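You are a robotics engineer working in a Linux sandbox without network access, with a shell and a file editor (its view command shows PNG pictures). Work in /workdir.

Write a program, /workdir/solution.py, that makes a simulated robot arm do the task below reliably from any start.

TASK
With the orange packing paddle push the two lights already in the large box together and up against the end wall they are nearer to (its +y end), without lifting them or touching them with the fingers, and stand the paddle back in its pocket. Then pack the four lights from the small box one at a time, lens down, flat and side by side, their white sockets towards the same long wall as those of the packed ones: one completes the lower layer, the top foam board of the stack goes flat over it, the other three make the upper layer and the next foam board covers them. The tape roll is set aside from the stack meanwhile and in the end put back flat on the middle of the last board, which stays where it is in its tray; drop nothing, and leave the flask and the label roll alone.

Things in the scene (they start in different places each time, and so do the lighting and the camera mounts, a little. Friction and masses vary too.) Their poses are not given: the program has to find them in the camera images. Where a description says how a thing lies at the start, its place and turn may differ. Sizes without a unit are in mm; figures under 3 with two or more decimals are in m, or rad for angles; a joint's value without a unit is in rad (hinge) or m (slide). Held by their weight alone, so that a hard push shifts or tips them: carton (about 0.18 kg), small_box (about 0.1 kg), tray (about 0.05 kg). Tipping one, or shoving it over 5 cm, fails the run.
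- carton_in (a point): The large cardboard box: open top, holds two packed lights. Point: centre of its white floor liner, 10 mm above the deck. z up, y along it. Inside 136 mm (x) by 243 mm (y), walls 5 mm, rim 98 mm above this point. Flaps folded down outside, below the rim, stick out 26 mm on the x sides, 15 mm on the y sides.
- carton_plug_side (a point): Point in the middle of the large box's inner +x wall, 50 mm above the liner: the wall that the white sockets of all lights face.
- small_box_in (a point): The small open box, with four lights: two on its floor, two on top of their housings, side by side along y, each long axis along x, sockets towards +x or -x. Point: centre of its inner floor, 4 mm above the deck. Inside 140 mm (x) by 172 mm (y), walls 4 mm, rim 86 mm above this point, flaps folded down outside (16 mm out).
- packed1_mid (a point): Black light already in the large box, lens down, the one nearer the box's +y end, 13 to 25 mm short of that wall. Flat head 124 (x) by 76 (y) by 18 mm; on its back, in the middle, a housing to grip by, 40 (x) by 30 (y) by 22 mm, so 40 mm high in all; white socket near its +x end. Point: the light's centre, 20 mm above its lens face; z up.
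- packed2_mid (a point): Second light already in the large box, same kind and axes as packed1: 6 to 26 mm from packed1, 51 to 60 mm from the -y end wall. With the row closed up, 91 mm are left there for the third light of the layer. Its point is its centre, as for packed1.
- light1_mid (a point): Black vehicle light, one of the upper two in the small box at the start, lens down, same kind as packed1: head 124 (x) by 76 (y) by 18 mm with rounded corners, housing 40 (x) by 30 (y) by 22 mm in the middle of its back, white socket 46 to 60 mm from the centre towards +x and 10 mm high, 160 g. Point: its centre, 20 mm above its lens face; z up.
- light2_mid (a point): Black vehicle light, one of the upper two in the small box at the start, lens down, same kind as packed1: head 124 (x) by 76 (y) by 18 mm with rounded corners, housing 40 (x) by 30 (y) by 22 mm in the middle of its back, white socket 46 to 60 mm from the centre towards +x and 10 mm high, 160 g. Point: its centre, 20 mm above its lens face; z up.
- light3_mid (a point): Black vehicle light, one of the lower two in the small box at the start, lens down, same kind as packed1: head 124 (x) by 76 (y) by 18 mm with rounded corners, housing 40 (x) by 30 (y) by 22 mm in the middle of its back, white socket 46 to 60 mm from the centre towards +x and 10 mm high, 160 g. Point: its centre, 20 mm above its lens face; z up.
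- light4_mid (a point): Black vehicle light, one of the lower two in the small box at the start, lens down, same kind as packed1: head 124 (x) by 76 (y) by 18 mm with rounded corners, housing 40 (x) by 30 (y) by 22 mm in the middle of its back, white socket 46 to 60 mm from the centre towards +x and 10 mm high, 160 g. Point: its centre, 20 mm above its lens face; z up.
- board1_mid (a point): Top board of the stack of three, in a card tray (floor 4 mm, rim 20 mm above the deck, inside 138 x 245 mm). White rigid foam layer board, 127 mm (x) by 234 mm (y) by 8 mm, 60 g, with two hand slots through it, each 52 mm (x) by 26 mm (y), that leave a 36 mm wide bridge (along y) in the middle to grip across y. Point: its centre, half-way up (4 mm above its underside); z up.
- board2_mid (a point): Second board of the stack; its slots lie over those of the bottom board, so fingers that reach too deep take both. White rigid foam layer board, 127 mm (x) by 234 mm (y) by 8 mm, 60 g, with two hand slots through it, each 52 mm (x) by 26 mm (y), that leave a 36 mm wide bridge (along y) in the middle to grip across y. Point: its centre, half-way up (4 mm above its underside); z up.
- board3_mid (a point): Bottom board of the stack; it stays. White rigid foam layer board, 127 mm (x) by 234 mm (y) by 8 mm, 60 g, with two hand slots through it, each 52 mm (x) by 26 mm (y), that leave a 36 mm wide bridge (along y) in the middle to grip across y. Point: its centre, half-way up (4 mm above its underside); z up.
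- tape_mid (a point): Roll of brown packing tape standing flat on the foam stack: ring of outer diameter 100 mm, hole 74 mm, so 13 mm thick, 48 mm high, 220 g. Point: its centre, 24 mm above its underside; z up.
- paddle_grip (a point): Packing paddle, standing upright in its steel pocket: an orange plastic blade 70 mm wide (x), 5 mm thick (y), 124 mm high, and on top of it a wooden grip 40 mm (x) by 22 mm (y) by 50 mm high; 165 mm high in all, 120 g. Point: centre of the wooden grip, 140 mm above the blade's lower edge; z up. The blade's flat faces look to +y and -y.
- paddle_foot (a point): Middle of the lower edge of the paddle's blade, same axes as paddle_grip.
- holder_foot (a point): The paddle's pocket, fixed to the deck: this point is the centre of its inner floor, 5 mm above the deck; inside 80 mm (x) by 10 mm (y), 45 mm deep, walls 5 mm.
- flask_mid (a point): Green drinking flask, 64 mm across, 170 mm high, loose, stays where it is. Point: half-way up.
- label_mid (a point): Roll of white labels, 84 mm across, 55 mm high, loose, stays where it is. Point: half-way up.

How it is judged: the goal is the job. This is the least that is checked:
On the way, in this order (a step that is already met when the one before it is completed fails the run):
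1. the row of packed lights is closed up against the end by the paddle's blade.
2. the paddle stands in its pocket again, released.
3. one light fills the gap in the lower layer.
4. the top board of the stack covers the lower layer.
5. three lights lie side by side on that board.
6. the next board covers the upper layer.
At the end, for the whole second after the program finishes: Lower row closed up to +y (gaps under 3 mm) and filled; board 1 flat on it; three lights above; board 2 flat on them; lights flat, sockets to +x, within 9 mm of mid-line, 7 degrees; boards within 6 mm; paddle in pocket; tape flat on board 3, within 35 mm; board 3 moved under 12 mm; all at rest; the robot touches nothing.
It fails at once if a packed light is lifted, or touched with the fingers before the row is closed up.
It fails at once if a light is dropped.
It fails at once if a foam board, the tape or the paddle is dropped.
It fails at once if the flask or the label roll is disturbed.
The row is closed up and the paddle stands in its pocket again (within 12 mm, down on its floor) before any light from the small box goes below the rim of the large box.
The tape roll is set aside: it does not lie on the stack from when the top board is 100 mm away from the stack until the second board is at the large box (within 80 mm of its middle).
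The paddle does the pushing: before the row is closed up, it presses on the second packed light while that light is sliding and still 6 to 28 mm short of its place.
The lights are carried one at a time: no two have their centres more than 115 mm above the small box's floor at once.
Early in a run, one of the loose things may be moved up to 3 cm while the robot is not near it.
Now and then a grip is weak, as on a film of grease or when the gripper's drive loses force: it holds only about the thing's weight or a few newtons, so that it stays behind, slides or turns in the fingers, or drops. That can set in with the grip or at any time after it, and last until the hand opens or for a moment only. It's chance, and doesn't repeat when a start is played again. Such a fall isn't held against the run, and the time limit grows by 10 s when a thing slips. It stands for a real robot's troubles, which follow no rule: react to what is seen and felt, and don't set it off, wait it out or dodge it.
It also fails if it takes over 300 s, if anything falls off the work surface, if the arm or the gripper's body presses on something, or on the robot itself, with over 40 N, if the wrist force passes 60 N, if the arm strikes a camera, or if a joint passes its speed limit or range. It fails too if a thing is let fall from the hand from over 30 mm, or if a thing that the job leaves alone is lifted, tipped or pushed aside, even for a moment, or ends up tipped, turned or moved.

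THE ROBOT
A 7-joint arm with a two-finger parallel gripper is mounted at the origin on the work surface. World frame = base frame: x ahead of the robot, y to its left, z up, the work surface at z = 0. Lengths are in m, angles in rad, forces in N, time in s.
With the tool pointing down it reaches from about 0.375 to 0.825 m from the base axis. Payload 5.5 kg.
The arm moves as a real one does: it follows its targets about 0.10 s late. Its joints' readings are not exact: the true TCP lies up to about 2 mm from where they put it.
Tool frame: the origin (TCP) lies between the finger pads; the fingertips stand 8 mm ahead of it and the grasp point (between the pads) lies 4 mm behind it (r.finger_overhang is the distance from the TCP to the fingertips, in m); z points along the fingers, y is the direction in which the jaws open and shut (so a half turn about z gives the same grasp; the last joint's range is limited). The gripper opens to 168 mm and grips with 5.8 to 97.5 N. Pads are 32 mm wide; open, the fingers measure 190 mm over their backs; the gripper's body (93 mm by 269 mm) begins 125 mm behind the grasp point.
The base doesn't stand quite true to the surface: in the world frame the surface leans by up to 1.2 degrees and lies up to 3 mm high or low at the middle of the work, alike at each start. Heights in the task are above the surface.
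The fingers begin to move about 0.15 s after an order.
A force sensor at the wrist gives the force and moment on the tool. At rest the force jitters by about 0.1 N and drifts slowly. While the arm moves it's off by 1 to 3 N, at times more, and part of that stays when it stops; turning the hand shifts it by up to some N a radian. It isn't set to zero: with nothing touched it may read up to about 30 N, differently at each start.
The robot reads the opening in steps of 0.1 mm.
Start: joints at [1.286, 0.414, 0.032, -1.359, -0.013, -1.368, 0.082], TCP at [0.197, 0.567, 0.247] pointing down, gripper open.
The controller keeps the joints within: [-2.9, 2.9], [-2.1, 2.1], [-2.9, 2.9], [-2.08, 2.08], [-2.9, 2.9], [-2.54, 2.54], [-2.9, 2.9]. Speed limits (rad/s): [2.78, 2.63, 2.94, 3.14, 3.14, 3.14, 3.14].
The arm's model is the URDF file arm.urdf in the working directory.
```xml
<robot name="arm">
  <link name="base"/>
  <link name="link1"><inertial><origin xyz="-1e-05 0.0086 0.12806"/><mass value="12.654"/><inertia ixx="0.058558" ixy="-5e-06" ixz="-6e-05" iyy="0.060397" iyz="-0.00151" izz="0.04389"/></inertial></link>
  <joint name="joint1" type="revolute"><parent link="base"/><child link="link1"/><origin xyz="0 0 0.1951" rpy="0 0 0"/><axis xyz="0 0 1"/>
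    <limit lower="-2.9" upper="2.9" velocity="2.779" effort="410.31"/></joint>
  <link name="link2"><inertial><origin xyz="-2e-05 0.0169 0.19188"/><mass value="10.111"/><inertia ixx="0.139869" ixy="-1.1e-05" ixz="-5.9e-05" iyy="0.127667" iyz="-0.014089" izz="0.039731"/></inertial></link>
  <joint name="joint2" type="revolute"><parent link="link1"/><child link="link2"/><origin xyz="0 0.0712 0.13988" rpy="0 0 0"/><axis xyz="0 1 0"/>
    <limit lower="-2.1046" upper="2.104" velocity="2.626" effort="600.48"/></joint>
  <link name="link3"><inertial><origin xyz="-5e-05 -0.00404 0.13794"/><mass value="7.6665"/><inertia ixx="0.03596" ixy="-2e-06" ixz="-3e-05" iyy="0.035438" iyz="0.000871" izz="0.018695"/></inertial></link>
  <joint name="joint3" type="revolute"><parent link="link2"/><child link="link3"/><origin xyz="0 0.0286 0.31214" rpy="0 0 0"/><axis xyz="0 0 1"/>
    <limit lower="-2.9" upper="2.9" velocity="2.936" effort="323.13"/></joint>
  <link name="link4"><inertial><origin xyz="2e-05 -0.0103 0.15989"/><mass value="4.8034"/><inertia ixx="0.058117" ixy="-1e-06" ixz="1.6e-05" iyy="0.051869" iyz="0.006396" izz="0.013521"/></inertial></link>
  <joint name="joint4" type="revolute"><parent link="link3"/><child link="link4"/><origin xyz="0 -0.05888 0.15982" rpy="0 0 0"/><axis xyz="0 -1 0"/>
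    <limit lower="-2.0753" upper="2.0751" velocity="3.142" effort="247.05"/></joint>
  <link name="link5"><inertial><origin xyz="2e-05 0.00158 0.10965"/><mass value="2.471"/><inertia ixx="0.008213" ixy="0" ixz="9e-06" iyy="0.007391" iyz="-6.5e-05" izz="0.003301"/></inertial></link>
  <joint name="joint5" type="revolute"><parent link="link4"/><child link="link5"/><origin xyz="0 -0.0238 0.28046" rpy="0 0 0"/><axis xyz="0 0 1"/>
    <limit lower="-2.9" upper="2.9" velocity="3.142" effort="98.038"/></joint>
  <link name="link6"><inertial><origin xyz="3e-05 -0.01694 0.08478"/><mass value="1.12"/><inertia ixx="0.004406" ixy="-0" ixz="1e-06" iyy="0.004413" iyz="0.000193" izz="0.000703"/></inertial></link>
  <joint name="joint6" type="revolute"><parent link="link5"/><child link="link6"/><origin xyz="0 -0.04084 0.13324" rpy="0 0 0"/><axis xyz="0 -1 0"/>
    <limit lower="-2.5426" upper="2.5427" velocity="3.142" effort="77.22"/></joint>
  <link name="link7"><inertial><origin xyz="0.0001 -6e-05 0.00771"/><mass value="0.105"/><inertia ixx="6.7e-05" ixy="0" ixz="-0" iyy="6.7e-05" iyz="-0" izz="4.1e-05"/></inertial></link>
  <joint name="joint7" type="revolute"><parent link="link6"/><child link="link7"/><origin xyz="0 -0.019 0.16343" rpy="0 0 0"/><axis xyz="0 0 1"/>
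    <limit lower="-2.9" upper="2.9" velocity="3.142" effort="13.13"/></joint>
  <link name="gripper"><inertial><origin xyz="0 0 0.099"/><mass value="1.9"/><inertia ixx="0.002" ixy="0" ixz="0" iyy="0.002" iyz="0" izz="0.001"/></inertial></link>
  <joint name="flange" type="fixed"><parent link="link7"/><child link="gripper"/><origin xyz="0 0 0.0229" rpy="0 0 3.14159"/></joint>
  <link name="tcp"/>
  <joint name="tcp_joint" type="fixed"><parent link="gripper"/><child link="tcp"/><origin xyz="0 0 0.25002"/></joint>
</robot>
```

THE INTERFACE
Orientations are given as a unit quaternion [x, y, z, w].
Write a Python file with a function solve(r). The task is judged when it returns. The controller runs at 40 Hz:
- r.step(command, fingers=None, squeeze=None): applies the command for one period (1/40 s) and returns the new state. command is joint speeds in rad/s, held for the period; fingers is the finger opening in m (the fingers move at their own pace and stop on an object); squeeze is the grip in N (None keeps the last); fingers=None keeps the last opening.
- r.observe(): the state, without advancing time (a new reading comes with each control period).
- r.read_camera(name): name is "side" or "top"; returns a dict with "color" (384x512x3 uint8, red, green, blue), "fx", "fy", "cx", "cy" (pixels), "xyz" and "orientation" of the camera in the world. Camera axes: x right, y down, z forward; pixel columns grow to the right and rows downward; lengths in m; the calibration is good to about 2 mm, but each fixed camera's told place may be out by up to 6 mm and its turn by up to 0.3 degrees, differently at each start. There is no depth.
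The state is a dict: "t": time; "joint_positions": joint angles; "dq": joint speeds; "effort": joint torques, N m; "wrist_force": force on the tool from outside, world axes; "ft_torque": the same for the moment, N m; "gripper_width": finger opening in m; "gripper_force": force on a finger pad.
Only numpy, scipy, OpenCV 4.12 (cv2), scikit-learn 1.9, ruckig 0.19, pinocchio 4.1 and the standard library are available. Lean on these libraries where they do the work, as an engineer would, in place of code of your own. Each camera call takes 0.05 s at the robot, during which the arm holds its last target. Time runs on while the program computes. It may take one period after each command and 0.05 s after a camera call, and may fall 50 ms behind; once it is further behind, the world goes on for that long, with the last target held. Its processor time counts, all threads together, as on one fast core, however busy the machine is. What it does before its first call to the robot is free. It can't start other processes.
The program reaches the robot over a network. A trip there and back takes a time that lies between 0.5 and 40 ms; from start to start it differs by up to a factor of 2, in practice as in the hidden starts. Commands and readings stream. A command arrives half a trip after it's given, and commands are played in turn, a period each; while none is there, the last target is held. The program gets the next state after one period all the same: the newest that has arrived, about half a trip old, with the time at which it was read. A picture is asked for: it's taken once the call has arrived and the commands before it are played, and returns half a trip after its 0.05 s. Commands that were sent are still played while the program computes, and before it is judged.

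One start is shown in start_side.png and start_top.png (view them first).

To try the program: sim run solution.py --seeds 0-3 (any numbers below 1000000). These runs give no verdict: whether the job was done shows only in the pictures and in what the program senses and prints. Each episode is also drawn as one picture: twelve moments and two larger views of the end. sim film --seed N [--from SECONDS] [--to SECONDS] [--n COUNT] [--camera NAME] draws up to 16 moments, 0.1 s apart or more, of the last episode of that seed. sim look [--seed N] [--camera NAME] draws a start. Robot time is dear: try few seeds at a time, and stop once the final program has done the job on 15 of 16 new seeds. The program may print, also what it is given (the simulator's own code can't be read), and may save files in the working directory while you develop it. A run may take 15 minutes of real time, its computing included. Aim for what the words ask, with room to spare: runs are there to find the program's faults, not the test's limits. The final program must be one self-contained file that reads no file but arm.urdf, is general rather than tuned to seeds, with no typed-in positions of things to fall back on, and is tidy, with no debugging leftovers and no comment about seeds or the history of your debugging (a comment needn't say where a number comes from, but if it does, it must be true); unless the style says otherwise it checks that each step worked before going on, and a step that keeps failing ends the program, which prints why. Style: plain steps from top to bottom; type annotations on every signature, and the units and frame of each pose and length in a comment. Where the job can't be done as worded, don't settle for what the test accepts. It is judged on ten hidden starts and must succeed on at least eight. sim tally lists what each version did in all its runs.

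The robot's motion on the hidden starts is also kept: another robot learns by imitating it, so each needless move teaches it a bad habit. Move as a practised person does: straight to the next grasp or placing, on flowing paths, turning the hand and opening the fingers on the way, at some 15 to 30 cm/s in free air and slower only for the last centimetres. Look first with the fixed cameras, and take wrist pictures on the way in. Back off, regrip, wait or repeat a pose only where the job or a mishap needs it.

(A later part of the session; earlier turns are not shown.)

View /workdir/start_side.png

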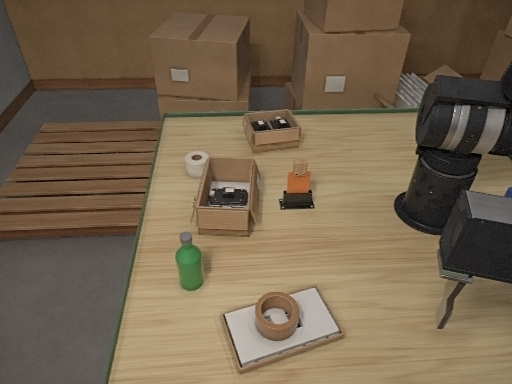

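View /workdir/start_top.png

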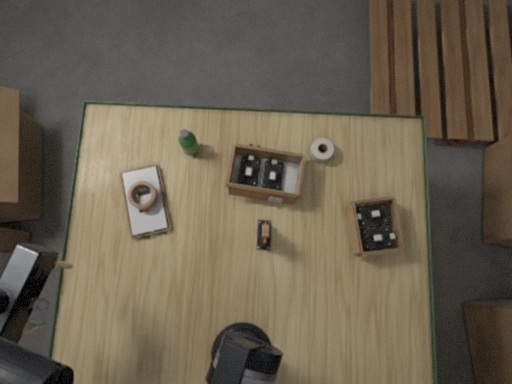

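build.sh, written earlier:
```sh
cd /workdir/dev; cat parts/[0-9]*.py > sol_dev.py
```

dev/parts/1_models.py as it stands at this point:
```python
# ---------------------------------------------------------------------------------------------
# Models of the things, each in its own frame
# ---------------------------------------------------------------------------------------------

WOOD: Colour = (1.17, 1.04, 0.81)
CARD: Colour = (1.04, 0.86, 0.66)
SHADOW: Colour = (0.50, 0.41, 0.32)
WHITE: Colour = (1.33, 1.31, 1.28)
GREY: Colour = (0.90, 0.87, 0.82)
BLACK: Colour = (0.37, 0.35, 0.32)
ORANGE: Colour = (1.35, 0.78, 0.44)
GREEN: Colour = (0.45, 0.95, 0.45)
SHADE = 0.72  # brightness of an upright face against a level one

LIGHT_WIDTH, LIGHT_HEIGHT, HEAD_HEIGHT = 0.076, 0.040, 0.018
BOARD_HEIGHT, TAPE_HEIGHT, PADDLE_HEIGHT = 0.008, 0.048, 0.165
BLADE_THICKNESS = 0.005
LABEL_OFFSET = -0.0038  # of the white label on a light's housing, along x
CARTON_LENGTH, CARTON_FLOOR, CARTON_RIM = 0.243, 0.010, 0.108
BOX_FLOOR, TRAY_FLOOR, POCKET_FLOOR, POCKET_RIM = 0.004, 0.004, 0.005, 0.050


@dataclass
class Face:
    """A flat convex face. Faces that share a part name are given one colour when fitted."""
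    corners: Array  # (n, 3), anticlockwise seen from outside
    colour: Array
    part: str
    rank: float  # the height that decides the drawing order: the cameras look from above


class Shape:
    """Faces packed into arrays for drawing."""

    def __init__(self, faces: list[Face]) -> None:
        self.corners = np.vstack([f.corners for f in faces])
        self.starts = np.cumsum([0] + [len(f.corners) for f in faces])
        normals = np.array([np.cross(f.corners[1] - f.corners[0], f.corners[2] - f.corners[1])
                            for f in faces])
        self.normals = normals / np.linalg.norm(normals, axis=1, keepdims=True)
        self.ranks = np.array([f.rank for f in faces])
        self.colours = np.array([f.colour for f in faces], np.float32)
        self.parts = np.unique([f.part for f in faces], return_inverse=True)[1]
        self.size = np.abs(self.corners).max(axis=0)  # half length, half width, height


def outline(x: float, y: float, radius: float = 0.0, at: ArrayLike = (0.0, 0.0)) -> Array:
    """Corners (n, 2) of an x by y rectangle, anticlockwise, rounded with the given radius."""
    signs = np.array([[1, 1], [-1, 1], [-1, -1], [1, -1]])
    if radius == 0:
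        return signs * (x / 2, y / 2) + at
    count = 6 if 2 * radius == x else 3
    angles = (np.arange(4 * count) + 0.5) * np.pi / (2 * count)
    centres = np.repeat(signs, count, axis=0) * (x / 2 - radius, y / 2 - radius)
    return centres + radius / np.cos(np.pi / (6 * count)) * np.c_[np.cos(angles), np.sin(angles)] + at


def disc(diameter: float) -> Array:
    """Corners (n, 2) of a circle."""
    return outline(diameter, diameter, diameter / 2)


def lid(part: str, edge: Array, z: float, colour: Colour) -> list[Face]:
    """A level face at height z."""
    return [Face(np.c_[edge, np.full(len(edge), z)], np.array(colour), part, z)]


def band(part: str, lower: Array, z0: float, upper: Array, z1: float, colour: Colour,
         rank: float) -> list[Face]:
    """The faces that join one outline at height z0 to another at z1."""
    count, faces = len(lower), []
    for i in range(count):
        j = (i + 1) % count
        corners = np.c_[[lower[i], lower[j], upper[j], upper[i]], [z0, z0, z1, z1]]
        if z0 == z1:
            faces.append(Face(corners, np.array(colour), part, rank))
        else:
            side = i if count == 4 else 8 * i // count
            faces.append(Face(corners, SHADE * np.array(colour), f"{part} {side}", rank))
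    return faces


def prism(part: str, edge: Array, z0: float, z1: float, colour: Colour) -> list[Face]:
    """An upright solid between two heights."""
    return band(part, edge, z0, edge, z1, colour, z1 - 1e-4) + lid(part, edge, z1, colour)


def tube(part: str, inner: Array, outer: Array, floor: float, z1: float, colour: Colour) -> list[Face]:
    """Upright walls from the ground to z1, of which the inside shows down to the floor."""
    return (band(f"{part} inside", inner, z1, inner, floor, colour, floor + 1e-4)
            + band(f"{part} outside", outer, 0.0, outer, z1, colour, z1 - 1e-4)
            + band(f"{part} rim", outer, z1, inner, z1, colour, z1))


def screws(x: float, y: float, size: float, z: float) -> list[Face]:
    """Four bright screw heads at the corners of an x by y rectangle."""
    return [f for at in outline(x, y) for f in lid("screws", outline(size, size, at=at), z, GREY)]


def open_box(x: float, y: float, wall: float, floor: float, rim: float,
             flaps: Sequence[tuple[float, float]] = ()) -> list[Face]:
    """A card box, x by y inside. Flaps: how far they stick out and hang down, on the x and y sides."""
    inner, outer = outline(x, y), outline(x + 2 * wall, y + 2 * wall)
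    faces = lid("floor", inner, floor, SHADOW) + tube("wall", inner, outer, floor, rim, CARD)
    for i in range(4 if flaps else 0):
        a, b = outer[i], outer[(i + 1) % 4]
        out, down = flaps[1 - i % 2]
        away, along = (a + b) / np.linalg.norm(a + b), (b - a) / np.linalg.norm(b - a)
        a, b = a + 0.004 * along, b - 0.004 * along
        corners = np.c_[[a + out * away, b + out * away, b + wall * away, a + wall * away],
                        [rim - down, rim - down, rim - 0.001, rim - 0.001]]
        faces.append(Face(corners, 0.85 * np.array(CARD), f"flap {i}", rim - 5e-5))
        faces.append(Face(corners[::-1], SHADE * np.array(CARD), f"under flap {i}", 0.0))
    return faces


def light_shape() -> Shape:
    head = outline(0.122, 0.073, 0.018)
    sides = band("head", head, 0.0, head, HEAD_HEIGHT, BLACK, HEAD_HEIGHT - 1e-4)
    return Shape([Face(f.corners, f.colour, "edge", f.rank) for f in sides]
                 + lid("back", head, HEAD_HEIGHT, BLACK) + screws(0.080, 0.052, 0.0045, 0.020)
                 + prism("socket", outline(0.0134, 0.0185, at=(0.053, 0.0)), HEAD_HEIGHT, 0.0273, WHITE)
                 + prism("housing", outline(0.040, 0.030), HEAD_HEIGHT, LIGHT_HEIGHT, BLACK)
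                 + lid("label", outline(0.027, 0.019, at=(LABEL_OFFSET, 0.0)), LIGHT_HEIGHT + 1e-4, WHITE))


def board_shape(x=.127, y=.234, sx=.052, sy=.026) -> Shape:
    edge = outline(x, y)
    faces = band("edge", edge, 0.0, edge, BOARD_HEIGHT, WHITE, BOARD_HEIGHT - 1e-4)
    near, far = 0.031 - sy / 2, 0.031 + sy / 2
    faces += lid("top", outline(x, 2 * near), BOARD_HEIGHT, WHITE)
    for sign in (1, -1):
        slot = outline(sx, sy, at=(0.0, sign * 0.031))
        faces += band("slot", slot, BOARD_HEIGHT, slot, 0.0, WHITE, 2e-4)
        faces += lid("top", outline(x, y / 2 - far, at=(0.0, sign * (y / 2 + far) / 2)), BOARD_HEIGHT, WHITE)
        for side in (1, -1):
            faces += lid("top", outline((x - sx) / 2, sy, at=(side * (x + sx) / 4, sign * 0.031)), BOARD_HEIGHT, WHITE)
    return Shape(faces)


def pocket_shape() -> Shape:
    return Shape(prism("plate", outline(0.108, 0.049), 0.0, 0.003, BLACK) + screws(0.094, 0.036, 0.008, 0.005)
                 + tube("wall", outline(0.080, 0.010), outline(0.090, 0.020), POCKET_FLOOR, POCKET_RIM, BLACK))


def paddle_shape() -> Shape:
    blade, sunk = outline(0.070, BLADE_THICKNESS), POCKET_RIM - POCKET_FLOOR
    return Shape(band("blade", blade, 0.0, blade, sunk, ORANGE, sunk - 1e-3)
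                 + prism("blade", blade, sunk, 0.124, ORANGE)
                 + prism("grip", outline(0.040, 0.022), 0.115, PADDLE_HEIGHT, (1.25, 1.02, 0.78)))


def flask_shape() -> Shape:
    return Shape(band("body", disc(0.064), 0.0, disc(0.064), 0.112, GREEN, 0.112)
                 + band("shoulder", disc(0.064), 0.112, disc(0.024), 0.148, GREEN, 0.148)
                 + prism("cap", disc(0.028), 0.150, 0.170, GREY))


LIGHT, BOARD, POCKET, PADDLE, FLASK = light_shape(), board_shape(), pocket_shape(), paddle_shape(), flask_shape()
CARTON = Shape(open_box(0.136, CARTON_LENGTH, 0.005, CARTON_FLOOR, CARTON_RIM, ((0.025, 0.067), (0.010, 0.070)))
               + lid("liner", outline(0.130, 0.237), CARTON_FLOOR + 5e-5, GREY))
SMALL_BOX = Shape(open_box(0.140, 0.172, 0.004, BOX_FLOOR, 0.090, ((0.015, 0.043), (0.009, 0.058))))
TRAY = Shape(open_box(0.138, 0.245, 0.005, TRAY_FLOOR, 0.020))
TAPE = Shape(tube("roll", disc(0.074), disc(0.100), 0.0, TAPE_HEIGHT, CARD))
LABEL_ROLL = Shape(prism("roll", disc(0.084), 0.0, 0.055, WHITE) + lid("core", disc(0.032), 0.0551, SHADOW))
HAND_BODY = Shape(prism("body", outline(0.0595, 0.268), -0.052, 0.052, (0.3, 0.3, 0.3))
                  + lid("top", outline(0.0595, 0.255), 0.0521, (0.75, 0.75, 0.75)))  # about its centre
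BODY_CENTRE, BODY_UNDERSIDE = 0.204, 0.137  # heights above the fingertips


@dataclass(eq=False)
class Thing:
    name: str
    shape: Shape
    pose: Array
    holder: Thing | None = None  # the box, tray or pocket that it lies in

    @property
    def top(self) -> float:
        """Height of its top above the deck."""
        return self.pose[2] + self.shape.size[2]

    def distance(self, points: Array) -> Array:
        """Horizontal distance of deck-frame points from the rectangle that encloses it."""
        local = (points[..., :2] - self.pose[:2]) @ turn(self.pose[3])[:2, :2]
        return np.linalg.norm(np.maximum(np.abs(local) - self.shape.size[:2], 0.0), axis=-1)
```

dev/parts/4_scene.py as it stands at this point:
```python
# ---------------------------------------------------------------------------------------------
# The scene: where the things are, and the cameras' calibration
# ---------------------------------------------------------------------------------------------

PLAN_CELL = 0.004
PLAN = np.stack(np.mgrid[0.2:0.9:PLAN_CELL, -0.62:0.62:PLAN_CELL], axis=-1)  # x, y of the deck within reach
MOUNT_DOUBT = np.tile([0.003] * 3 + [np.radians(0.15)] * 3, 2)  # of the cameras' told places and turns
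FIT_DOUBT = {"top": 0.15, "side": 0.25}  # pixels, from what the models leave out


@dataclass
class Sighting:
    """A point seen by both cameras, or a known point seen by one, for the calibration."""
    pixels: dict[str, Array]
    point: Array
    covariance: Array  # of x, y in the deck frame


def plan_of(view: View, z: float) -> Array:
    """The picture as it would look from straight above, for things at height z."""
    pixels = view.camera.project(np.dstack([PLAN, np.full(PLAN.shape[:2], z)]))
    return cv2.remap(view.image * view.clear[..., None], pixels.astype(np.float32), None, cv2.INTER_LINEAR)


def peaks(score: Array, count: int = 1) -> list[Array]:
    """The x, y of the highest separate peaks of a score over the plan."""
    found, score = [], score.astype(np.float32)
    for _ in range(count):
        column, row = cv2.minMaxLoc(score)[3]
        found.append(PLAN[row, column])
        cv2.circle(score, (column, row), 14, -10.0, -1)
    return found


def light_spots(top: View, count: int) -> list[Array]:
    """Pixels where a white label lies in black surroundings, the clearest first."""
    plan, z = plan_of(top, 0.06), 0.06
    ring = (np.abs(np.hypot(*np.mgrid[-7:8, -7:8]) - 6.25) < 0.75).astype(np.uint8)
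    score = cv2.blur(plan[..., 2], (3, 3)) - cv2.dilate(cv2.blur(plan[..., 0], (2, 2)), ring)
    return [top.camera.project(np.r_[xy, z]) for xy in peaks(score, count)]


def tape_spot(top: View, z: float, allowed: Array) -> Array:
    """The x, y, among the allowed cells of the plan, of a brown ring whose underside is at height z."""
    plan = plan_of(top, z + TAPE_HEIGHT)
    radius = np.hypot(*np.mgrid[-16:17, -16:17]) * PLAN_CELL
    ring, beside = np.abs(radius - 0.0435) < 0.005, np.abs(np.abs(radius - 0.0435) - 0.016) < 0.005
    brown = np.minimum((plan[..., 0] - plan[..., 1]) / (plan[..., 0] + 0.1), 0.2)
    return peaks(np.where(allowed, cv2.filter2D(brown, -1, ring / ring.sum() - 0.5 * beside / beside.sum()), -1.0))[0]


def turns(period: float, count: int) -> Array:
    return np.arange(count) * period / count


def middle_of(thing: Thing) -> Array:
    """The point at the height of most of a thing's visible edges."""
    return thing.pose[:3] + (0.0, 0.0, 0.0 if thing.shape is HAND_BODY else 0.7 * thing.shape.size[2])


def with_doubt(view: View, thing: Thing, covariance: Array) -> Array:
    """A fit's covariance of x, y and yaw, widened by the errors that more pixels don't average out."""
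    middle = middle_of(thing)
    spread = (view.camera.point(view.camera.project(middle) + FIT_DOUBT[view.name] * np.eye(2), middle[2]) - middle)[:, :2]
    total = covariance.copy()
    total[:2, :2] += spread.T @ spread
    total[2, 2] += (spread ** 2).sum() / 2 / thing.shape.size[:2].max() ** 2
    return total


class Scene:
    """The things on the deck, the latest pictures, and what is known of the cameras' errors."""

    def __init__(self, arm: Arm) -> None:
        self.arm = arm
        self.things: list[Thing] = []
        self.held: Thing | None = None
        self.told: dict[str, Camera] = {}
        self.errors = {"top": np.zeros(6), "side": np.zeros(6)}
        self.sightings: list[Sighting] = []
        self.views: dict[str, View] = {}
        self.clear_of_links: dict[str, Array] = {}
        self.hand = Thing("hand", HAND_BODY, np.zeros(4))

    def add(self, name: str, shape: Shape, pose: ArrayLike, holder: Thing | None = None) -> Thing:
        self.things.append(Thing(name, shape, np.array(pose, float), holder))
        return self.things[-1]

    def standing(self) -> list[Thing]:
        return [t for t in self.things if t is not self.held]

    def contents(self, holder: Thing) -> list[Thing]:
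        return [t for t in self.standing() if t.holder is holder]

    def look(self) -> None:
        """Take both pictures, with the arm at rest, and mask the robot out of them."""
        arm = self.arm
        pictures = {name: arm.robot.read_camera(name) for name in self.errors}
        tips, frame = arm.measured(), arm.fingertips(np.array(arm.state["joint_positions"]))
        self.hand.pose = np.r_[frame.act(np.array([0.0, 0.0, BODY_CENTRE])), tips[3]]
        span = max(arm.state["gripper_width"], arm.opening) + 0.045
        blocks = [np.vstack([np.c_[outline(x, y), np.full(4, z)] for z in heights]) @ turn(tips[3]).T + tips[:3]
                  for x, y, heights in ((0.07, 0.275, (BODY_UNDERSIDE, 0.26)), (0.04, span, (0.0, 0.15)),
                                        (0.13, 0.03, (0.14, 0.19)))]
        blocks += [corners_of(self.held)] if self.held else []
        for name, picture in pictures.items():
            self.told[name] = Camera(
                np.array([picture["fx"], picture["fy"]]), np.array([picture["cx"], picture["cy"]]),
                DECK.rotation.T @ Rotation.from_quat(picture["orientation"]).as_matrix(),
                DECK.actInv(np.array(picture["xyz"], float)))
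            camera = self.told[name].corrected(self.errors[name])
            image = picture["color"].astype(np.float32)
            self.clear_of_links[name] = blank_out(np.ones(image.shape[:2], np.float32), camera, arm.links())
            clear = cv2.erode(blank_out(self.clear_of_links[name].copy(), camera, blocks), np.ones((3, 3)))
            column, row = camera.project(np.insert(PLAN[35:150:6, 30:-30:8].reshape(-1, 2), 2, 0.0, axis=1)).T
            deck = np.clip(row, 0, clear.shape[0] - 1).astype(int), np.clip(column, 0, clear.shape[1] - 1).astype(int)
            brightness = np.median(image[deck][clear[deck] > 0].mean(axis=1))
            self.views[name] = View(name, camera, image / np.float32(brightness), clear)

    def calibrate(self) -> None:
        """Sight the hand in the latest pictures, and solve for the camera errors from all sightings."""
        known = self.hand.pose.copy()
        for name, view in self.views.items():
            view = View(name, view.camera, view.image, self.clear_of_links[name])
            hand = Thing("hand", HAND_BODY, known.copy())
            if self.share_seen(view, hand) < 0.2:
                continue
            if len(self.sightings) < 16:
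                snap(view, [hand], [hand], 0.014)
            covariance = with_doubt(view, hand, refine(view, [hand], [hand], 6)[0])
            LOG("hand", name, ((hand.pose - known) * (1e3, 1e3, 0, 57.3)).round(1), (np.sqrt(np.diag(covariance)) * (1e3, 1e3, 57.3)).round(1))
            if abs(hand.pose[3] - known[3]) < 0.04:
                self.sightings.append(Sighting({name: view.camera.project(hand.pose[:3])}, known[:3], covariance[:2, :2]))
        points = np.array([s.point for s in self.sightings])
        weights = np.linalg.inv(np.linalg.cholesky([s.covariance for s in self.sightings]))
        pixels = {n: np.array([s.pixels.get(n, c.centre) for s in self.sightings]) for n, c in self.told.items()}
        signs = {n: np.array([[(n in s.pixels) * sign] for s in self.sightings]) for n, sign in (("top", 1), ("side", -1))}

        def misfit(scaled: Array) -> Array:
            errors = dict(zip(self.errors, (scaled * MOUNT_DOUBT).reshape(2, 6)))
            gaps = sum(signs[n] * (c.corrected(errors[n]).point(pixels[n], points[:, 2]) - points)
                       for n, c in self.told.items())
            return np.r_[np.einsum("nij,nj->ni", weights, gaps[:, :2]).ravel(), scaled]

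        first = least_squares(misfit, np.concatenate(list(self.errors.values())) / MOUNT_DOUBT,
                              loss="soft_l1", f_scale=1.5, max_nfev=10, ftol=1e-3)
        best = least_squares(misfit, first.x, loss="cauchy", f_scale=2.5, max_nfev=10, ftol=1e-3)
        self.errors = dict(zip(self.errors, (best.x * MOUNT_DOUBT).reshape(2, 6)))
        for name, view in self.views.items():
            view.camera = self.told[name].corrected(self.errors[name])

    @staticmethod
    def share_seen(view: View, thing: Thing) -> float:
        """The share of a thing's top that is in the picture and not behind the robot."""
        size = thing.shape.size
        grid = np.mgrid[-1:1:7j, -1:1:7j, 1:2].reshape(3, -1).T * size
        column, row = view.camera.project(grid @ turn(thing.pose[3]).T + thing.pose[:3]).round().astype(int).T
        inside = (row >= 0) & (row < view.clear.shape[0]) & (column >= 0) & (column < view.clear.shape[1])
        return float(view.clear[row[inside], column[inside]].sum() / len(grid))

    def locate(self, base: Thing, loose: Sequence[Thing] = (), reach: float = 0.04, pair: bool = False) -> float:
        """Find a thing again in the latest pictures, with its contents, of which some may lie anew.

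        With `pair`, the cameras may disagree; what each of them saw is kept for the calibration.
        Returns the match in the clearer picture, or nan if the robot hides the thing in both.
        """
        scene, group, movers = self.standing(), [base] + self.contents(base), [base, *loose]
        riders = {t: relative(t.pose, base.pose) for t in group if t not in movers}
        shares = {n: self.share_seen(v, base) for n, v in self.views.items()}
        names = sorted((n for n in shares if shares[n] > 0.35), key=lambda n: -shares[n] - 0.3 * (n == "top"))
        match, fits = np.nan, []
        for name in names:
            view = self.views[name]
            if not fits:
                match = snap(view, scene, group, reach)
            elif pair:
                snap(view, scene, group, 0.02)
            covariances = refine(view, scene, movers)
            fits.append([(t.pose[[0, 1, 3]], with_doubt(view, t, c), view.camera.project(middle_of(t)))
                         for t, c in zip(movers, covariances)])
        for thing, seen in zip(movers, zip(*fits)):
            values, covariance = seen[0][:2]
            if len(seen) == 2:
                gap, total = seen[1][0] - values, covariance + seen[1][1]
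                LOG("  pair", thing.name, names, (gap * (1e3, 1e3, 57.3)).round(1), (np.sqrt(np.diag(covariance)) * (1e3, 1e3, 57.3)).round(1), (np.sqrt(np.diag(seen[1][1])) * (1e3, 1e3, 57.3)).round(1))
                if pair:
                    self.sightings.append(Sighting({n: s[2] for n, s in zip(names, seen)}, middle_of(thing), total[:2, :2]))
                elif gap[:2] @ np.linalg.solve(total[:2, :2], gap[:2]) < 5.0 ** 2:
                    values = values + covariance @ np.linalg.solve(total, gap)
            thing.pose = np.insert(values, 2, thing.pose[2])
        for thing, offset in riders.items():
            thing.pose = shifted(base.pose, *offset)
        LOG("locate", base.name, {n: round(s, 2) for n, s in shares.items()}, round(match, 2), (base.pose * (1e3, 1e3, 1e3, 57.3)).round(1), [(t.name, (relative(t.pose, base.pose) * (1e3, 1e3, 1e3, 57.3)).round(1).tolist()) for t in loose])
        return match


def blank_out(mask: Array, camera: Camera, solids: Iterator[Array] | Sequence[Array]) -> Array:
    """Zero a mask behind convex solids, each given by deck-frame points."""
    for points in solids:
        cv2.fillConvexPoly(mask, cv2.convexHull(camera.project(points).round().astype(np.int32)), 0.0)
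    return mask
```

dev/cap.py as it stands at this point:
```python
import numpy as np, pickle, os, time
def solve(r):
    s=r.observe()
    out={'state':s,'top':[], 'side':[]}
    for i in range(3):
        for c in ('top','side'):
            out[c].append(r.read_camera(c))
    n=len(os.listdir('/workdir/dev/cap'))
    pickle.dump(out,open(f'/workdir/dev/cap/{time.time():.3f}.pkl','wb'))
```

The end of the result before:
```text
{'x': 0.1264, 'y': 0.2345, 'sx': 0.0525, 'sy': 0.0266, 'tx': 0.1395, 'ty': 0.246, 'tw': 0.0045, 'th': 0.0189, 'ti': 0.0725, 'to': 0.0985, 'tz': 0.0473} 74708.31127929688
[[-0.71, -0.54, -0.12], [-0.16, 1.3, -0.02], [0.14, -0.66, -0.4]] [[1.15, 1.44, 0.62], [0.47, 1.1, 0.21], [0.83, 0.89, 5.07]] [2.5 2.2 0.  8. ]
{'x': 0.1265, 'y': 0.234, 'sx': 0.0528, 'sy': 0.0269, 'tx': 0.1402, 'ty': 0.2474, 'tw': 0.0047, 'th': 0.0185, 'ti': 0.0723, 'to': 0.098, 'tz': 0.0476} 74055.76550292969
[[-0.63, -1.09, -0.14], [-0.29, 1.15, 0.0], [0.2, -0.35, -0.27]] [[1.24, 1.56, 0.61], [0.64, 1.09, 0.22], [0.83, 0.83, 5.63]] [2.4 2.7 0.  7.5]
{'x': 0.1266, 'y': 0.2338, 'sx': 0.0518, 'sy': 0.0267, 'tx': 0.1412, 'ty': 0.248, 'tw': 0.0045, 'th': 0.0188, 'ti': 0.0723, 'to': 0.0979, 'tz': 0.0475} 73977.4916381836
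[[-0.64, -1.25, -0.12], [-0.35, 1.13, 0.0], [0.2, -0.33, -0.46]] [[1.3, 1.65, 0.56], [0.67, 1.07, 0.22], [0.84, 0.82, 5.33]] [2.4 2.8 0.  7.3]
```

```bash
cd /workdir/dev; python - <<'E'
s=open('parts/1_models.py').read()
i=s.index('def board_shape'); j=s.index('def pocket_shape')
s=s[:i]+'''def board_shape() -> Shape:
    edge = outline(0.1265, 0.234)
    faces = band("edge", edge, 0.0, edge, BOARD_HEIGHT, WHITE, BOARD_HEIGHT - 1e-4)
    pieces = [outline(0.1265, 0.036)]
    for sign in (1, -1):
        slot = outline(0.052, 0.026, at=(0.0, sign * 0.031))
        faces += band("slot", slot, BOARD_HEIGHT, slot, 0.0, WHITE, 2e-4)
        pieces += [outline(0.1265, 0.073, at=(0.0, sign * 0.0805))]
        pieces += [outline(0.03725, 0.026, at=(x, sign * 0.031)) for x in (0.044625, -0.044625)]
    return Shape(faces + [face for piece in pieces for face in lid("top", piece, BOARD_HEIGHT, WHITE)])


'''+s[j:]
s=s.replace("open_box(0.138, 0.245, 0.005, TRAY_FLOOR, 0.020)","open_box(0.140, 0.247, 0.0045, TRAY_FLOOR, 0.019)").replace("disc(0.074), disc(0.100)","disc(0.0725), disc(0.098)")
open('parts/1_models.py','w').write(s)
s=open('parts/4_scene.py').read()
s=s.replace('''        for name, view in self.views.items():
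            view.camera = self.told[name].corrected(self.errors[name])
''','''        before = self.views["top"].camera
        for name, view in self.views.items():
            view.camera = self.told[name].corrected(self.errors[name])
        for thing in self.standing():
            middle = middle_of(thing)
            thing.pose[:2] = self.views["top"].camera.point(before.project(middle), middle[2])[:2]
        LOG("calib", (np.concatenate(list(self.errors.values())) * np.tile([1e3] * 3 + [57.3] * 3, 2)).round(2), (middle - self.views["top"].camera.point(before.project(middle), middle[2]))[:2].round(4) * 1e3)
''')
s=s.replace('''                if pair:
                    self.sightings.append(''','''                if pair and thing.shape is not TRAY and thing.shape is not PADDLE:
                    self.sightings.append(''').replace("                elif gap[:2] @","                elif not pair and gap[:2] @")
s=s.replace('''        riders = {t: relative(t.pose, base.pose) for t in group if t not in movers}
''','''        riders = {t: relative(t.pose, base.pose) for t in group if t not in movers}
''')
open('parts/4_scene.py','w').write(s)
E
cat > parts/6_job.py <<'E'
# ---------------------------------------------------------------------------------------------
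# Handling
# ---------------------------------------------------------------------------------------------

@dataclass(frozen=True)
class Grip:
    width: float  # of the part between the pads
    play: float  # left on each side by the open fingers
    height: float  # of the fingertips above the thing's underside
    squeeze: float
    symmetry: float  # the turn after which the thing lies the same


GRIPS = {LIGHT: Grip(0.030, 0.009, 0.0225, 16.0, 2 * np.pi),
         BOARD: Grip(0.036, 0.0075, 0.002, 16.0, np.pi),
         TAPE: Grip(0.100, 0.012, 0.026, 16.0, np.pi),
         PADDLE: Grip(0.022, 0.016, 0.128, 22.0, np.pi)}
TRIES = 4
SEAM = 0.0015  # left between a light and its neighbour


@dataclass
class Place:
    """Where a thing is to go."""
    pose: Array
    holder: Thing | None
    aside: float = 0.0  # it comes down this far towards -y of its place, and moves over when low


class Packer:
    """Picks things up, carries them and puts them down."""

    def __init__(self, robot: Any) -> None:
        self.arm = Arm(robot)
        self.scene = Scene(self.arm)
        self.kit = survey(self.scene)
        self.in_hand = np.zeros(4)  # the held thing's pose in the hand's frame

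    def travel(self, goal: Array, creep: float = 0.008, last: float = 0.0) -> Array:
        """A path for the hand to a pose, over everything on the way."""
        held = self.scene.held
        radius = np.hypot(*held.shape.size[:2]) if held else max(self.arm.opening, 0.05) / 2 + 0.02
        hang = -self.in_hand[2] if held else 0.0

        def floor(poses: Array) -> Array:
            tops = [np.where(t.distance(poses) < radius + 0.015, t.top, 0.0) for t in self.scene.standing()]
            folded = np.sqrt(np.maximum(0.465 ** 2 - (poses[:, :2] ** 2).sum(axis=1), 0.0)) - 0.1
            return np.maximum(np.max(tops, axis=0) + HEADROOM + hang, folded)

        return arch(self.arm.pose, goal, floor, creep, last)

    def reachable(self, pose: Array, period: float) -> list[Array]:
        """The poses, turned by whole periods, that leave the last joint within its range."""
        heading = np.arctan2(pose[1], pose[0])
        options = [shifted(pose, yaw=k * period) for k in range(-4, 5)]
        return [p for p in options if abs(p[3] - heading) < 2.65]

    def hand_for(self, pose: Array, near: Array | None = None) -> Array:
        """The hand's pose that gives the held thing a pose, with the least turn."""
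        hand = shifted(pose, *relative(np.zeros(4), self.in_hand))
        return min(self.reachable(hand, GRIPS[self.scene.held.shape].symmetry), key=lambda p: abs(p[3] - self.arm.pose[3]))

    def grasp_pose(self, thing: Thing, place: Array) -> Array:
        """The grasp that needs the least turning, there and on to the place."""
        grip = GRIPS[thing.shape]
        options = [(pick, put) for pick in self.reachable(shifted(thing.pose, z=grip.height), np.pi)
                   for put in self.reachable(shifted(place, z=grip.height, yaw=pick[3] - thing.pose[3]), grip.symmetry)]
        pick, put = min(options, key=lambda o: abs(o[0][3] - self.arm.pose[3]) + abs(o[1][3] - o[0][3]) + 0.2 * abs(o[1][3]))
        for hand in (pick, put):  # grip higher up if the hand's body would come down on something
            body = Thing("hand", HAND_BODY, hand)
            for tall in (self.kit.flask, self.kit.paddle):
                if tall is not thing and body.distance(tall.pose) < 0.065:
                    rise = max(tall.top + 0.004 - BODY_UNDERSIDE - hand[2], 0.0) * (thing.shape is not BOARD)
                    pick[2], put[2] = pick[2] + rise, put[2] + rise
        return pick

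    def reach_for(self, thing: Thing, place: Array) -> None:
        """Bring the open fingers round a thing."""
        grip = GRIPS[thing.shape]
        self.arm.follow(self.travel(self.grasp_pose(thing, place)), opening=grip.width + 2 * grip.play)

    def close_on(self, thing: Thing, meanwhile: Callable[[], None]) -> None:
        """Close the fingers on a thing, and use the time to look at where it will go."""
        arm, grip = self.arm, GRIPS[thing.shape]
        arm.opening, arm.squeeze = grip.width - 0.015, grip.squeeze
        arm.wait(0.2)
        self.scene.look()
        meanwhile()
        arm.settle_fingers()
        width = arm.state["gripper_width"]
        LOG("grip", thing.name, round(width * 1e3, 1), round(arm.state["gripper_force"], 1), (relative(thing.pose, arm.measured()) * (1e3, 1e3, 1e3, 57.3)).round(1), arm.force_change(20).round(1))
        if abs(width - grip.width) > 0.004:
            raise Slip(f"the fingers closed to {width * 1000:.0f} mm")
        x, _, z, yaw = relative(thing.pose, arm.pose)
        self.in_hand = np.array([x, 0.0, z, np.pi * round(yaw / np.pi)])
        self.scene.held, arm.grip_width = thing, width

    def put_down(self, place: Place) -> None:
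        """Carry the held thing to a place, feel it land, and let go."""
        arm, thing = self.arm, self.scene.held
        above = self.hand_for(shifted(place.pose, z=0.0007))
        aside = shifted(place.pose, y=place.aside) - place.pose
        path = self.travel(above - aside, 0.012, TOUCH_SPEED)
        if place.aside > 0:
            over = stroke(aside, CREEP_SPEED)
            path = overlay(path, over, len(path) - len(over) - 2)
        arm.follow(path)
        landed = arm.touch_down(0.004)
        height = shifted(arm.measured(), *self.in_hand)[2] - place.pose[2]
        LOG("land", thing.name, landed, round(height * 1e3, 1), arm.force_change(20).round(1))
        if not landed:
            raise Mishap("it found nothing to stand on")
        self.let_go()
        thing.pose, thing.holder = place.pose.copy(), place.holder

    def let_go(self) -> None:
        """Open the fingers, and take the pictures for the next move."""
        arm, thing = self.arm, self.scene.held
        arm.opening, arm.grip_width = GRIPS[thing.shape].width + 0.013, None
        arm.wait(0.15)
        thing.pose = shifted(arm.pose, *self.in_hand)
        self.scene.look()
        self.scene.held = None

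    def transfer(self, thing: Thing, find: Callable[[], None], place: Callable[[], Place], check: Callable[[], None]) -> None:
        find()
        self.arm.settle_fingers()
        self.reach_for(thing, place().pose)
        self.close_on(thing, check)
        self.put_down(place())


def close_row(packer: Packer) -> None:
    arm, scene, kit = packer.arm, packer.scene, packer.kit
    carton, paddle, (first, second) = kit.carton, kit.paddle, kit.packed
    paddle.pose = shifted(kit.pocket.pose, x=np.clip(relative(paddle.pose, kit.pocket.pose)[0], -0.005, 0.005), z=POCKET_FLOOR)
    packer.reach_for(paddle, carton.pose)
    arm.wait(0.2)
    scene.look()
    scene.calibrate()
    arm.follow(arm.pose + stroke(packer.grasp_pose(paddle, carton.pose) - arm.pose, CREEP_SPEED))
    packer.close_on(paddle, lambda: scene.locate(carton, kit.packed))
    edge = relative(second.pose, carton.pose)[1] - LIGHT_WIDTH / 2
    closed = CARTON_LENGTH / 2 - 2 * LIGHT_WIDTH
    start = packer.hand_for(shifted(carton.pose, y=edge - 0.016, z=CARTON_FLOOR + 0.004))
    path = packer.travel(start)
    push = shifted(carton.pose, y=closed - BLADE_THICKNESS / 2 + 0.003 - (edge - 0.016)) - carton.pose
    arm.follow(overlay(path, stroke(push, 0.04), len(path) - 10))
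    arm.wait(0.2)
    scene.look()
    for i, light in enumerate(kit.packed):
        light.pose = shifted(carton.pose, x=relative(light.pose, carton.pose)[0], y=closed + (1.5 - i) * LIGHT_WIDTH, z=CARTON_FLOOR)
    scene.calibrate()
    scene.locate(carton, [second])
    arm.follow(arm.pose + stroke(-0.004 * push / np.linalg.norm(push), 0.04))
    packer.put_down(Place(shifted(kit.pocket.pose, z=POCKET_FLOOR), kit.pocket))


def layer(packer: Packer, z: float) -> list[Thing]:
    return [t for t in packer.scene.contents(packer.kit.carton) if t.shape is LIGHT and abs(t.pose[2] - z) < 0.004]


def check_carton(packer: Packer) -> None:
    scene, carton = packer.scene, packer.kit.carton
    inside = scene.contents(carton)
    highest = max(t.pose[2] for t in inside)
    scene.calibrate()
    scene.locate(carton, [t for t in inside if t.pose[2] > highest - 0.004])


def pack_light(packer: Packer, z: float) -> None:
    scene, kit = packer.scene, packer.kit
    box, carton = kit.small_box, kit.carton
    lights = scene.contents(box)
    highest = max(t.pose[2] for t in lights)
    showing = [t for t in lights if t.pose[2] > highest - 0.004]
    light = min(showing, key=lambda t: apart(t.pose, carton.pose))

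    def find() -> None:
        scene.locate(box, [t for t in showing if t.pose[2] > 0.02])
        if highest < 0.02:
            for t in showing:
                m = {n: [snap(v, scene.standing(), [t], 0.012, (a,), rim=False) for a in (0, np.pi, np.pi)] for n, v in scene.views.items() if n == "top"}
                LOG("lower", m)
                snap(scene.views["top"], scene.standing(), [t], 0.012, (0, np.pi), rim=False)
            scene.locate(box, showing, 0.004)
        scene.locate(kit.flask)

    def place() -> Place:
        limit = min([CARTON_LENGTH / 2] + [relative(t.pose, carton.pose)[1] - LIGHT_WIDTH / 2 for t in layer(packer, z)])
        spare = limit + CARTON_LENGTH / 2 - LIGHT_WIDTH
        return Place(shifted(carton.pose, y=limit - SEAM - LIGHT_WIDTH / 2, z=z), carton, min(spare / 2 - SEAM, 0.006))

    was = light.pose.copy()
    under = relative(light.pose, box.pose)
    packer.transfer(light, find, place, lambda: check_carton(packer))
    if highest > 0.02:
        scene.add("light", LIGHT, shifted(box.pose, 0, under[1], BOX_FLOOR), box)


def pack_board(packer: Packer, board: Thing, z: float) -> None:
    scene, kit = packer.scene, packer.kit
    packer.transfer(board, lambda: scene.locate(kit.tray, [board]), lambda: Place(shifted(kit.carton.pose, z=z), kit.carton), lambda: check_carton(packer))


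def parking_place(packer: Packer) -> Place:
    scene, kit = packer.scene, packer.kit
    free = np.min([t.distance(PLAN) for t in scene.things], axis=0) > 0.105
    free &= np.min([t.distance(PLAN) for t in (kit.flask, kit.paddle)], axis=0) > 0.17
    free &= np.abs(np.linalg.norm(PLAN, axis=-1) - 0.62) < 0.14
    free &= packer.deck
    cost = np.linalg.norm(PLAN - kit.tray.pose[:2], axis=-1) + 0.3 * np.linalg.norm(PLAN - kit.carton.pose[:2], axis=-1)
    return Place(np.r_[peaks(np.where(free, -cost, -9.0))[0], 0.0, kit.tray.pose[3]], None)


def solve(r: Any) -> None:
    cv2.setNumThreads(1)
    packer = Packer(r)
    arm, scene, kit = packer.arm, packer.scene, packer.kit
    plan = plan_of(scene.views["top"], 0.0)
    packer.deck = cv2.erode(((plan[..., 2] < 0.85 * plan[..., 0]) & (plan[..., 0] > 0.5)).astype(np.uint8), np.ones((35, 35))) > 0
    close_row(packer)
    pack_light(packer, CARTON_FLOOR)
    def find_tape():
        scene.locate(kit.tray, [kit.boards[0], kit.tape]); kit.tape.pose[3] = kit.tray.pose[3]
        scene.locate(kit.label_roll)
    packer.transfer(kit.tape, find_tape, lambda: parking_place(packer), scene.calibrate)
    pack_board(packer, kit.boards[0], CARTON_FLOOR + LIGHT_HEIGHT)
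    for _ in range(3):
        pack_light(packer, CARTON_FLOOR + LIGHT_HEIGHT + BOARD_HEIGHT)
    pack_board(packer, kit.boards[1], CARTON_FLOOR + 2 * LIGHT_HEIGHT + BOARD_HEIGHT)
    def find_tape2():
        scene.locate(kit.tape); kit.tape.pose[3] = kit.tray.pose[3]
        scene.locate(kit.tray, [kit.boards[2]])
    packer.transfer(kit.tape, find_tape2, lambda: Place(shifted(kit.boards[2].pose, z=BOARD_HEIGHT), kit.tray), lambda: check_carton(packer))
    arm.settle_fingers()
    arm.follow(arm.pose + vertical(profile(0.1, LIFT_SPEED)))
E
cat > wrap.py <<'E'
import sys,pickle,time,traceback,os
sys.path.insert(0,'/workdir/dev')
import numpy as np, sol_dev as S
np.set_printoptions(suppress=True,linewidth=200,legacy='1.25')
class Rec:
    def __init__(s,r): s.r=r; s.finger_overhang=r.finger_overhang; s.steps=[]; s.pics=[]; s.last=None
    def observe(s): s.last=s.r.observe(); return s.last
    def step(s,c,fingers=None,squeeze=None):
        s.last=s.r.step(c,fingers=fingers,squeeze=squeeze); s.steps.append((np.array(c),fingers,squeeze,s.last)); return s.last
    def read_camera(s,n):
        p=s.r.read_camera(n); s.pics.append((n,p,s.last)); return p
def solve(r):
    R=Rec(r); L=[]; scenes=[]
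    S.LOG=lambda *a:L.append(f"{R.last['t']:6.2f} "+' '.join(map(str,a)))
    S.print=lambda *a:(S.LOG('PRINT',*a),print(f"{R.last['t']:.1f}",*a))
    look=S.Scene.look
    def look2(self):
        if self.views: scenes.append((len(R.pics)-2,dict(self.errors),[(t.name,t.pose.copy(),t.holder and t.holder.name,t is self.held) for t in self.things]))
        look(self)
    S.Scene.look=look2
    try: S.solve(R)
    except Exception as e:
        print(traceback.format_exc()[-700:]); L.append(repr(e))
    finally:
        S.Scene.look=look
        key=int(R.pics[0][1]['xyz'][0]*1e5); print('key',key,'t',R.last['t'])
        open(f'/workdir/dev/runs/{key}.txt','w').write('\n'.join(L)+'\n'); pickle.dump((R.steps,R.pics,scenes),open(f'/workdir/dev/runs/{key}.pk','wb'))
E
mkdir -p runs; sh build.sh; cd ..; time sim run dev/wrap.py --seeds 0; cat dev/runs/*.txt
```

```text
seed 0: ran (32.78 s, 1.61 s of it while the program computed)
  peaks (forces smoothed over 0.04 s; joint_speed as a share of its limit): {'wrist_N': 12.69, 'joint_speed': 0.5}
  printed:
    v.py", line 1219, in pack_board
        packer.transfer(board, lambda: scene.locate(kit.tray, [board]), lambda: Place(shifted(kit.carton.pose, z=z), kit.carton), lambda: check_carton(packer))
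        ~~~~~~~~~~~~~~~^^^^^^^^^^^^^^^^^^^^^^^^^^^^^^^^^^^^^^^^^^^^^^^^^^^^^^^^^^^^^^^^^^^^^^^^^^^^^^^^^^^^^^^^^^^^^^^^^^^^^^^^^^^^^^^^^^^^^^^^^^^^^^^^^^^^^^^^
      File "/workdir/dev/sol_dev.py", line 1146, in transfer
        self.put_down(place())
        ~~~~~~~~~~~~~^^^^^^^^^
      File "/workdir/dev/sol_dev.py", line 1123, in put_down
        arm.follow(path)
        ~~~~~~~~~~^^^^^^
      File "/workdir/dev/sol_dev.py", line 672, in follow
        raise Slip("it slipped out of the fingers")
    sol_dev.Slip: it slipped out of the fingers
    
    key 28053 t 31.4833
seed 0 drawn, picture: /workdir/pics/film_34_0.png
1 run
  0.00 spots [0.66 0.68 0.88 0.84 0.47 0.4 ]
  0.00 boxes [0.71 0.72 0.72 0.85]
  0.00 expect carton 0.85
  0.00 expect small box 0.91
  0.00 expect stack of boards 0.82
  0.00 expect paddle 0.82
  0.00 expect flask 0.82
  0.00 expect label roll 0.86
  0.00   pair carton ['top', 'side'] [-6.9  3.3  0.3] [0.6 0.6 0.2] [0.7 1.  0.4]
  0.00   pair packed light ['top', 'side'] [-7.4  4.9  1. ] [0.6 0.6 0.6] [0.7 1.  0.8]
  0.00   pair packed light ['top', 'side'] [-6.9  5.7  0.4] [0.6 0.6 0.6] [0.7 1.1 0.9]
  0.00 locate carton {'top': 1.0, 'side': 1.0} 0.85 [640.3  56.1   0.   -6.7] [('packed light', [-2.9, 65.9, 10.0, 0.2]), ('packed light', [-1.7, -26.4, 10.0, -0.0])]
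  0.00   pair small box ['top', 'side'] [-5.2  5.9  0.7] [0.6 0.5 0.3] [0.9 1.5 0.7]
  0.00   pair light ['top', 'side'] [-5.   5.7  1.5] [0.5 0.5 0.6] [0.9 1.5 1.3]
  0.00   pair light ['top', 'side'] [-5.3  6.5 -0.5] [0.6 0.5 0.5] [0.9 1.5 1.2]
  0.00 locate small box {'top': 1.0, 'side': 1.0} 0.91 [ 486.4 -222.4    0.  -265.1] [('light', [3.3, 43.9, 44.0, -1.0]), ('light', [-0.7, -40.7, 44.0, -179.1])]
  0.00   pair tray ['top', 'side'] [-8.6 -0.4  0.9] [0.6 0.6 0.3] [0.6 0.6 0.3]
  0.00   pair board ['top', 'side'] [-8.1  0.4  0.3] [0.6 0.6 0.3] [0.6 0.6 0.3]
  0.00   pair tape ['top', 'side'] [-8.1  2.2  0.8] [0.6 0.6 1.5] [0.5 0.6 0.8]
  0.00 locate tray {'top': 1.0, 'side': 1.0} 0.82 [576.4 403.8   0.   85.9] [('board', [0.6, -1.2, 20.0, 1.0]), ('tape', [-4.8, -26.7, 28.0, 19.9])]
  0.00   pair pocket ['top', 'side'] [-4.9  2.5 -0.3] [0.6 0.6 0.6] [0.8 1.2 1.1]
  0.00   pair paddle ['top', 'side'] [-4.6  1.1  1.4] [0.6 0.5 0.9] [0.8 1.3 1.7]
  0.00 locate pocket {'top': 1.0, 'side': 1.0} 0.79 [425.  -16.9   0.    6. ] [('paddle', [0.1, 0.9, 5.0, -0.1])]
  0.00 hand top [5.5 4.3 0.  0.6] [0.4 0.4 0.2]
  0.00 calib [-2.35 -1.26 -1.85 -0.08  0.1   0.15  0.75 -1.44  1.98 -0.1  -0.08 -0.04] [7.  2.5]
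  0.00   pair pocket ['top', 'side'] [ 0.7 -0.8 -0.5] [0.6 0.6 0.6] [0.8 1.2 1.1]
  0.00   pair paddle ['top', 'side'] [ 0.6 -2.2  2. ] [0.6 0.5 0.9] [0.8 1.3 1.7]
  0.00 locate pocket {'top': 1.0, 'side': 1.0} 0.88 [420.2 -19.9   0.    6. ] [('paddle', [0.5, 1.0, 5.0, 0.4])]
  4.69 hand top [ 0.3 12.1  0.   1.2] [0.6 1.  0.3]
  4.69 hand side [-0.4 -6.1  0.  -0. ] [0.7 1.4 0.5]
  4.69 calib [-2.4  -1.05 -5.36  0.    0.09  0.19 -0.31 -1.24 -0.81 -0.13 -0.11 -0.04] [ 1.1 -1.8]
  5.25   pair carton ['top', 'side'] [2.9 0.4 0.3] [0.7 0.6 0.3] [0.7 1.1 0.4]
  5.25   pair packed light ['top', 'side'] [-0.   1.1  0.9] [0.6 0.6 0.6] [0.7 1.  0.8]
  5.25   pair packed light ['top', 'side'] [0.3 1.1 0.4] [0.6 0.6 0.6] [0.7 1.1 0.9]
  5.25 locate carton {'top': 0.76, 'side': 1.0} 0.86 [632.3  55.3   0.   -6.6] [('packed light', [-1.7, 66.8, 10.0, 0.9]), ('packed light', [-0.2, -24.8, 10.0, -0.1])]
  5.53 grip paddle 22.0 22.0 [  -0.3   -0.1 -128.1   -0. ] [-0.  -0.1  0.2]
  9.95 hand top [1.5 1.2 0.  0.3] [0.5 0.4 0.3]
  9.95 hand side [-3.6 -1.8  0.  -1. ] [0.7 1.3 0.4]
  9.95 calib [-2.84 -2.72 -5.19  0.06  0.1   0.13  1.31 -1.6  -2.32 -0.18 -0.01 -0.09] [0.1 0.6]
  9.95 locate carton {'top': 0.16, 'side': 0.86} 0.46 [633.7  58.8   0.   -6.4] [('packed light', [-0.5, 7.4, 10.0, -0.0])]
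 13.82 land paddle True 0.1 [-0.2  0.1 13.7]
 13.97   pair small box ['top', 'side'] [-0.4 -0.6  1.3] [0.6 0.6 0.3] [0.9 1.5 0.7]
 13.97   pair light ['top', 'side'] [ 0.1  0.5 -1.3] [0.5 0.5 0.7] [0.9 1.5 1.3]
 13.97   pair light ['top', 'side'] [ 0.4  0.1 -1.2] [0.6 0.6 0.6] [0.9 1.5 1.2]
 13.97 locate small box {'top': 0.82, 'side': 0.73} 0.91 [ 480.7 -222.1    0.  -264.9] [('light', [3.7, 43.7, 44.0, 0.4]), ('light', [-1.0, -40.6, 44.0, -179.3])]
 13.97   pair flask ['top', 'side'] [ 1.4 -2.2 17.5] [0.7 0.6 2.3] [0.8 1.6 2.3]
 13.97 locate flask {'top': 1.0, 'side': 1.0} 0.81 [ 735.2 -227.4    0.    10.5] []
 17.27 hand side [0.8 0.3 0.  0.4] [0.8 1.7 0.6]
 17.27 calib [-2.68 -2.57 -5.2   0.06  0.11  0.12  1.26 -1.73 -2.51 -0.18 -0.02 -0.1 ] [0.2 0.1]
 17.27   pair carton ['top', 'side'] [-0.5  0.7  0.2] [0.6 0.6 0.2] [0.7 1.  0.4]
 17.27   pair packed light ['top', 'side'] [0. 0. 0.] [0.6 0.6 0.6] [8.  8.1 6.9]
 17.27   pair packed light ['top', 'side'] [ 0.4  1.4 -0.8] [0.6 0.6 0.6] [0.7 1.  0.8]
 17.27 locate carton {'top': 1.0, 'side': 1.0} 0.84 [634.   58.    0.   -6.5] [('packed light', [-3.8, 83.1, 10.0, 0.4]), ('packed light', [-1.2, 7.9, 10.0, 0.2])]
 17.72 grip light 30.0 15.9 [ -0.2  -0.6 -22.8  -0. ] [-0.5  0.3 -0.4]
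 21.47 land light True 0.2 [-2.2  0.9 11.9]
 21.62   pair tray ['top', 'side'] [ 0.4 -2.   1.7] [0.7 0.6 0.3] [0.6 0.6 0.3]
 21.62   pair board ['top', 'side'] [ 0.1 -0.6  0.3] [0.6 0.6 0.3] [0.6 0.6 0.3]
 21.62   pair tape ['top', 'side'] [-0.2  1.   0.1] [0.6 0.6 1.5] [0.5 0.6 0.8]
 21.62 locate tray {'top': 0.73, 'side': 1.0} 0.78 [566.4 401.1   0.   86. ] [('board', [1.1, -1.1, 20.0, 0.8]), ('tape', [-3.5, -27.2, 28.0, 26.5])]
 21.62   pair label roll ['top', 'side'] [-0.3  1.   0.3] [0.6 0.6 1.9] [0.6 0.7 1.1]
 21.62 locate label roll {'top': 1.0, 'side': 1.0} 0.84 [793.1 327.1   0.  -12.2] []
 25.40 hand top [-1.8  1.7  0.   0.1] [0.5 0.5 0.2]
 25.40 hand side [-0.2 -2.3  0.   0.2] [0.5 0.6 0.2]
 25.40 calib [-3.19 -3.57 -4.88  0.09  0.07  0.11  0.96  0.35 -4.28 -0.31 -0.08 -0.11] [-0.4  0.2]
 25.55 grip tape 99.0 16.0 [   0.     0.2  -26.4 -180. ] [-0.  -0.3  0.1]
 28.00 land tape True 0.4 [-1.2 -0.5  8.6]
 28.15   pair tray ['side', 'top'] [ 2.1  1.2 -0.6] [0.6 0.6 0.3] [0.8 0.8 0.4]
 28.15   pair board ['side', 'top'] [ 0.1 -0.2  0.2] [0.6 0.6 0.3] [0.6 0.6 0.3]
 28.15 locate tray {'top': 0.45, 'side': 1.0} 0.91 [567.8 400.9   0.   86.5] [('board', [1.5, -0.3, 20.0, 0.5])]
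 30.83 hand top [-1.   1.7  0.   0.1] [0.5 0.5 0.2]
 30.83 hand side [-0.1 -1.   0.   0.2] [0.5 0.6 0.2]
 30.83 calib [-3.4  -3.3  -4.4   0.07  0.06  0.09  0.51  1.04 -5.56 -0.4  -0.13 -0.1 ] [-0.2  0.6]
 30.83   pair carton ['top', 'side'] [-1.2  0.9  0.4] [0.6 0.6 0.2] [0.7 1.1 0.4]
 30.83   pair packed light ['top', 'side'] [0. 0. 0.] [0.6 0.6 0.6] [8.  8.1 6.9]
 30.83   pair packed light ['top', 'side'] [ 0.1  0.3 -0.6] [0.6 0.6 0.6] [0.7 1.  0.9]
 30.83   pair light ['top', 'side'] [ 0.1  0.7 -0.6] [0.6 0.6 0.6] [0.8 1.1 0.9]
 30.83 locate carton {'top': 1.0, 'side': 0.57} 0.87 [634.1  58.1   0.   -6.5] [('packed light', [-2.8, 83.2, 10.0, -0.0]), ('packed light', [-0.5, 7.2, 10.0, -0.2]), ('light', [1.3, -68.8, 10.0, 0.3])]
 31.08 grip board 35.8 16.0 [   0.3   -0.    -2.4 -180. ] [-0.   0.1  0. ]
Slip('it slipped out of the fingers')

real	0m53.776s
user	0m0.024s
sys	0m0.005s
```

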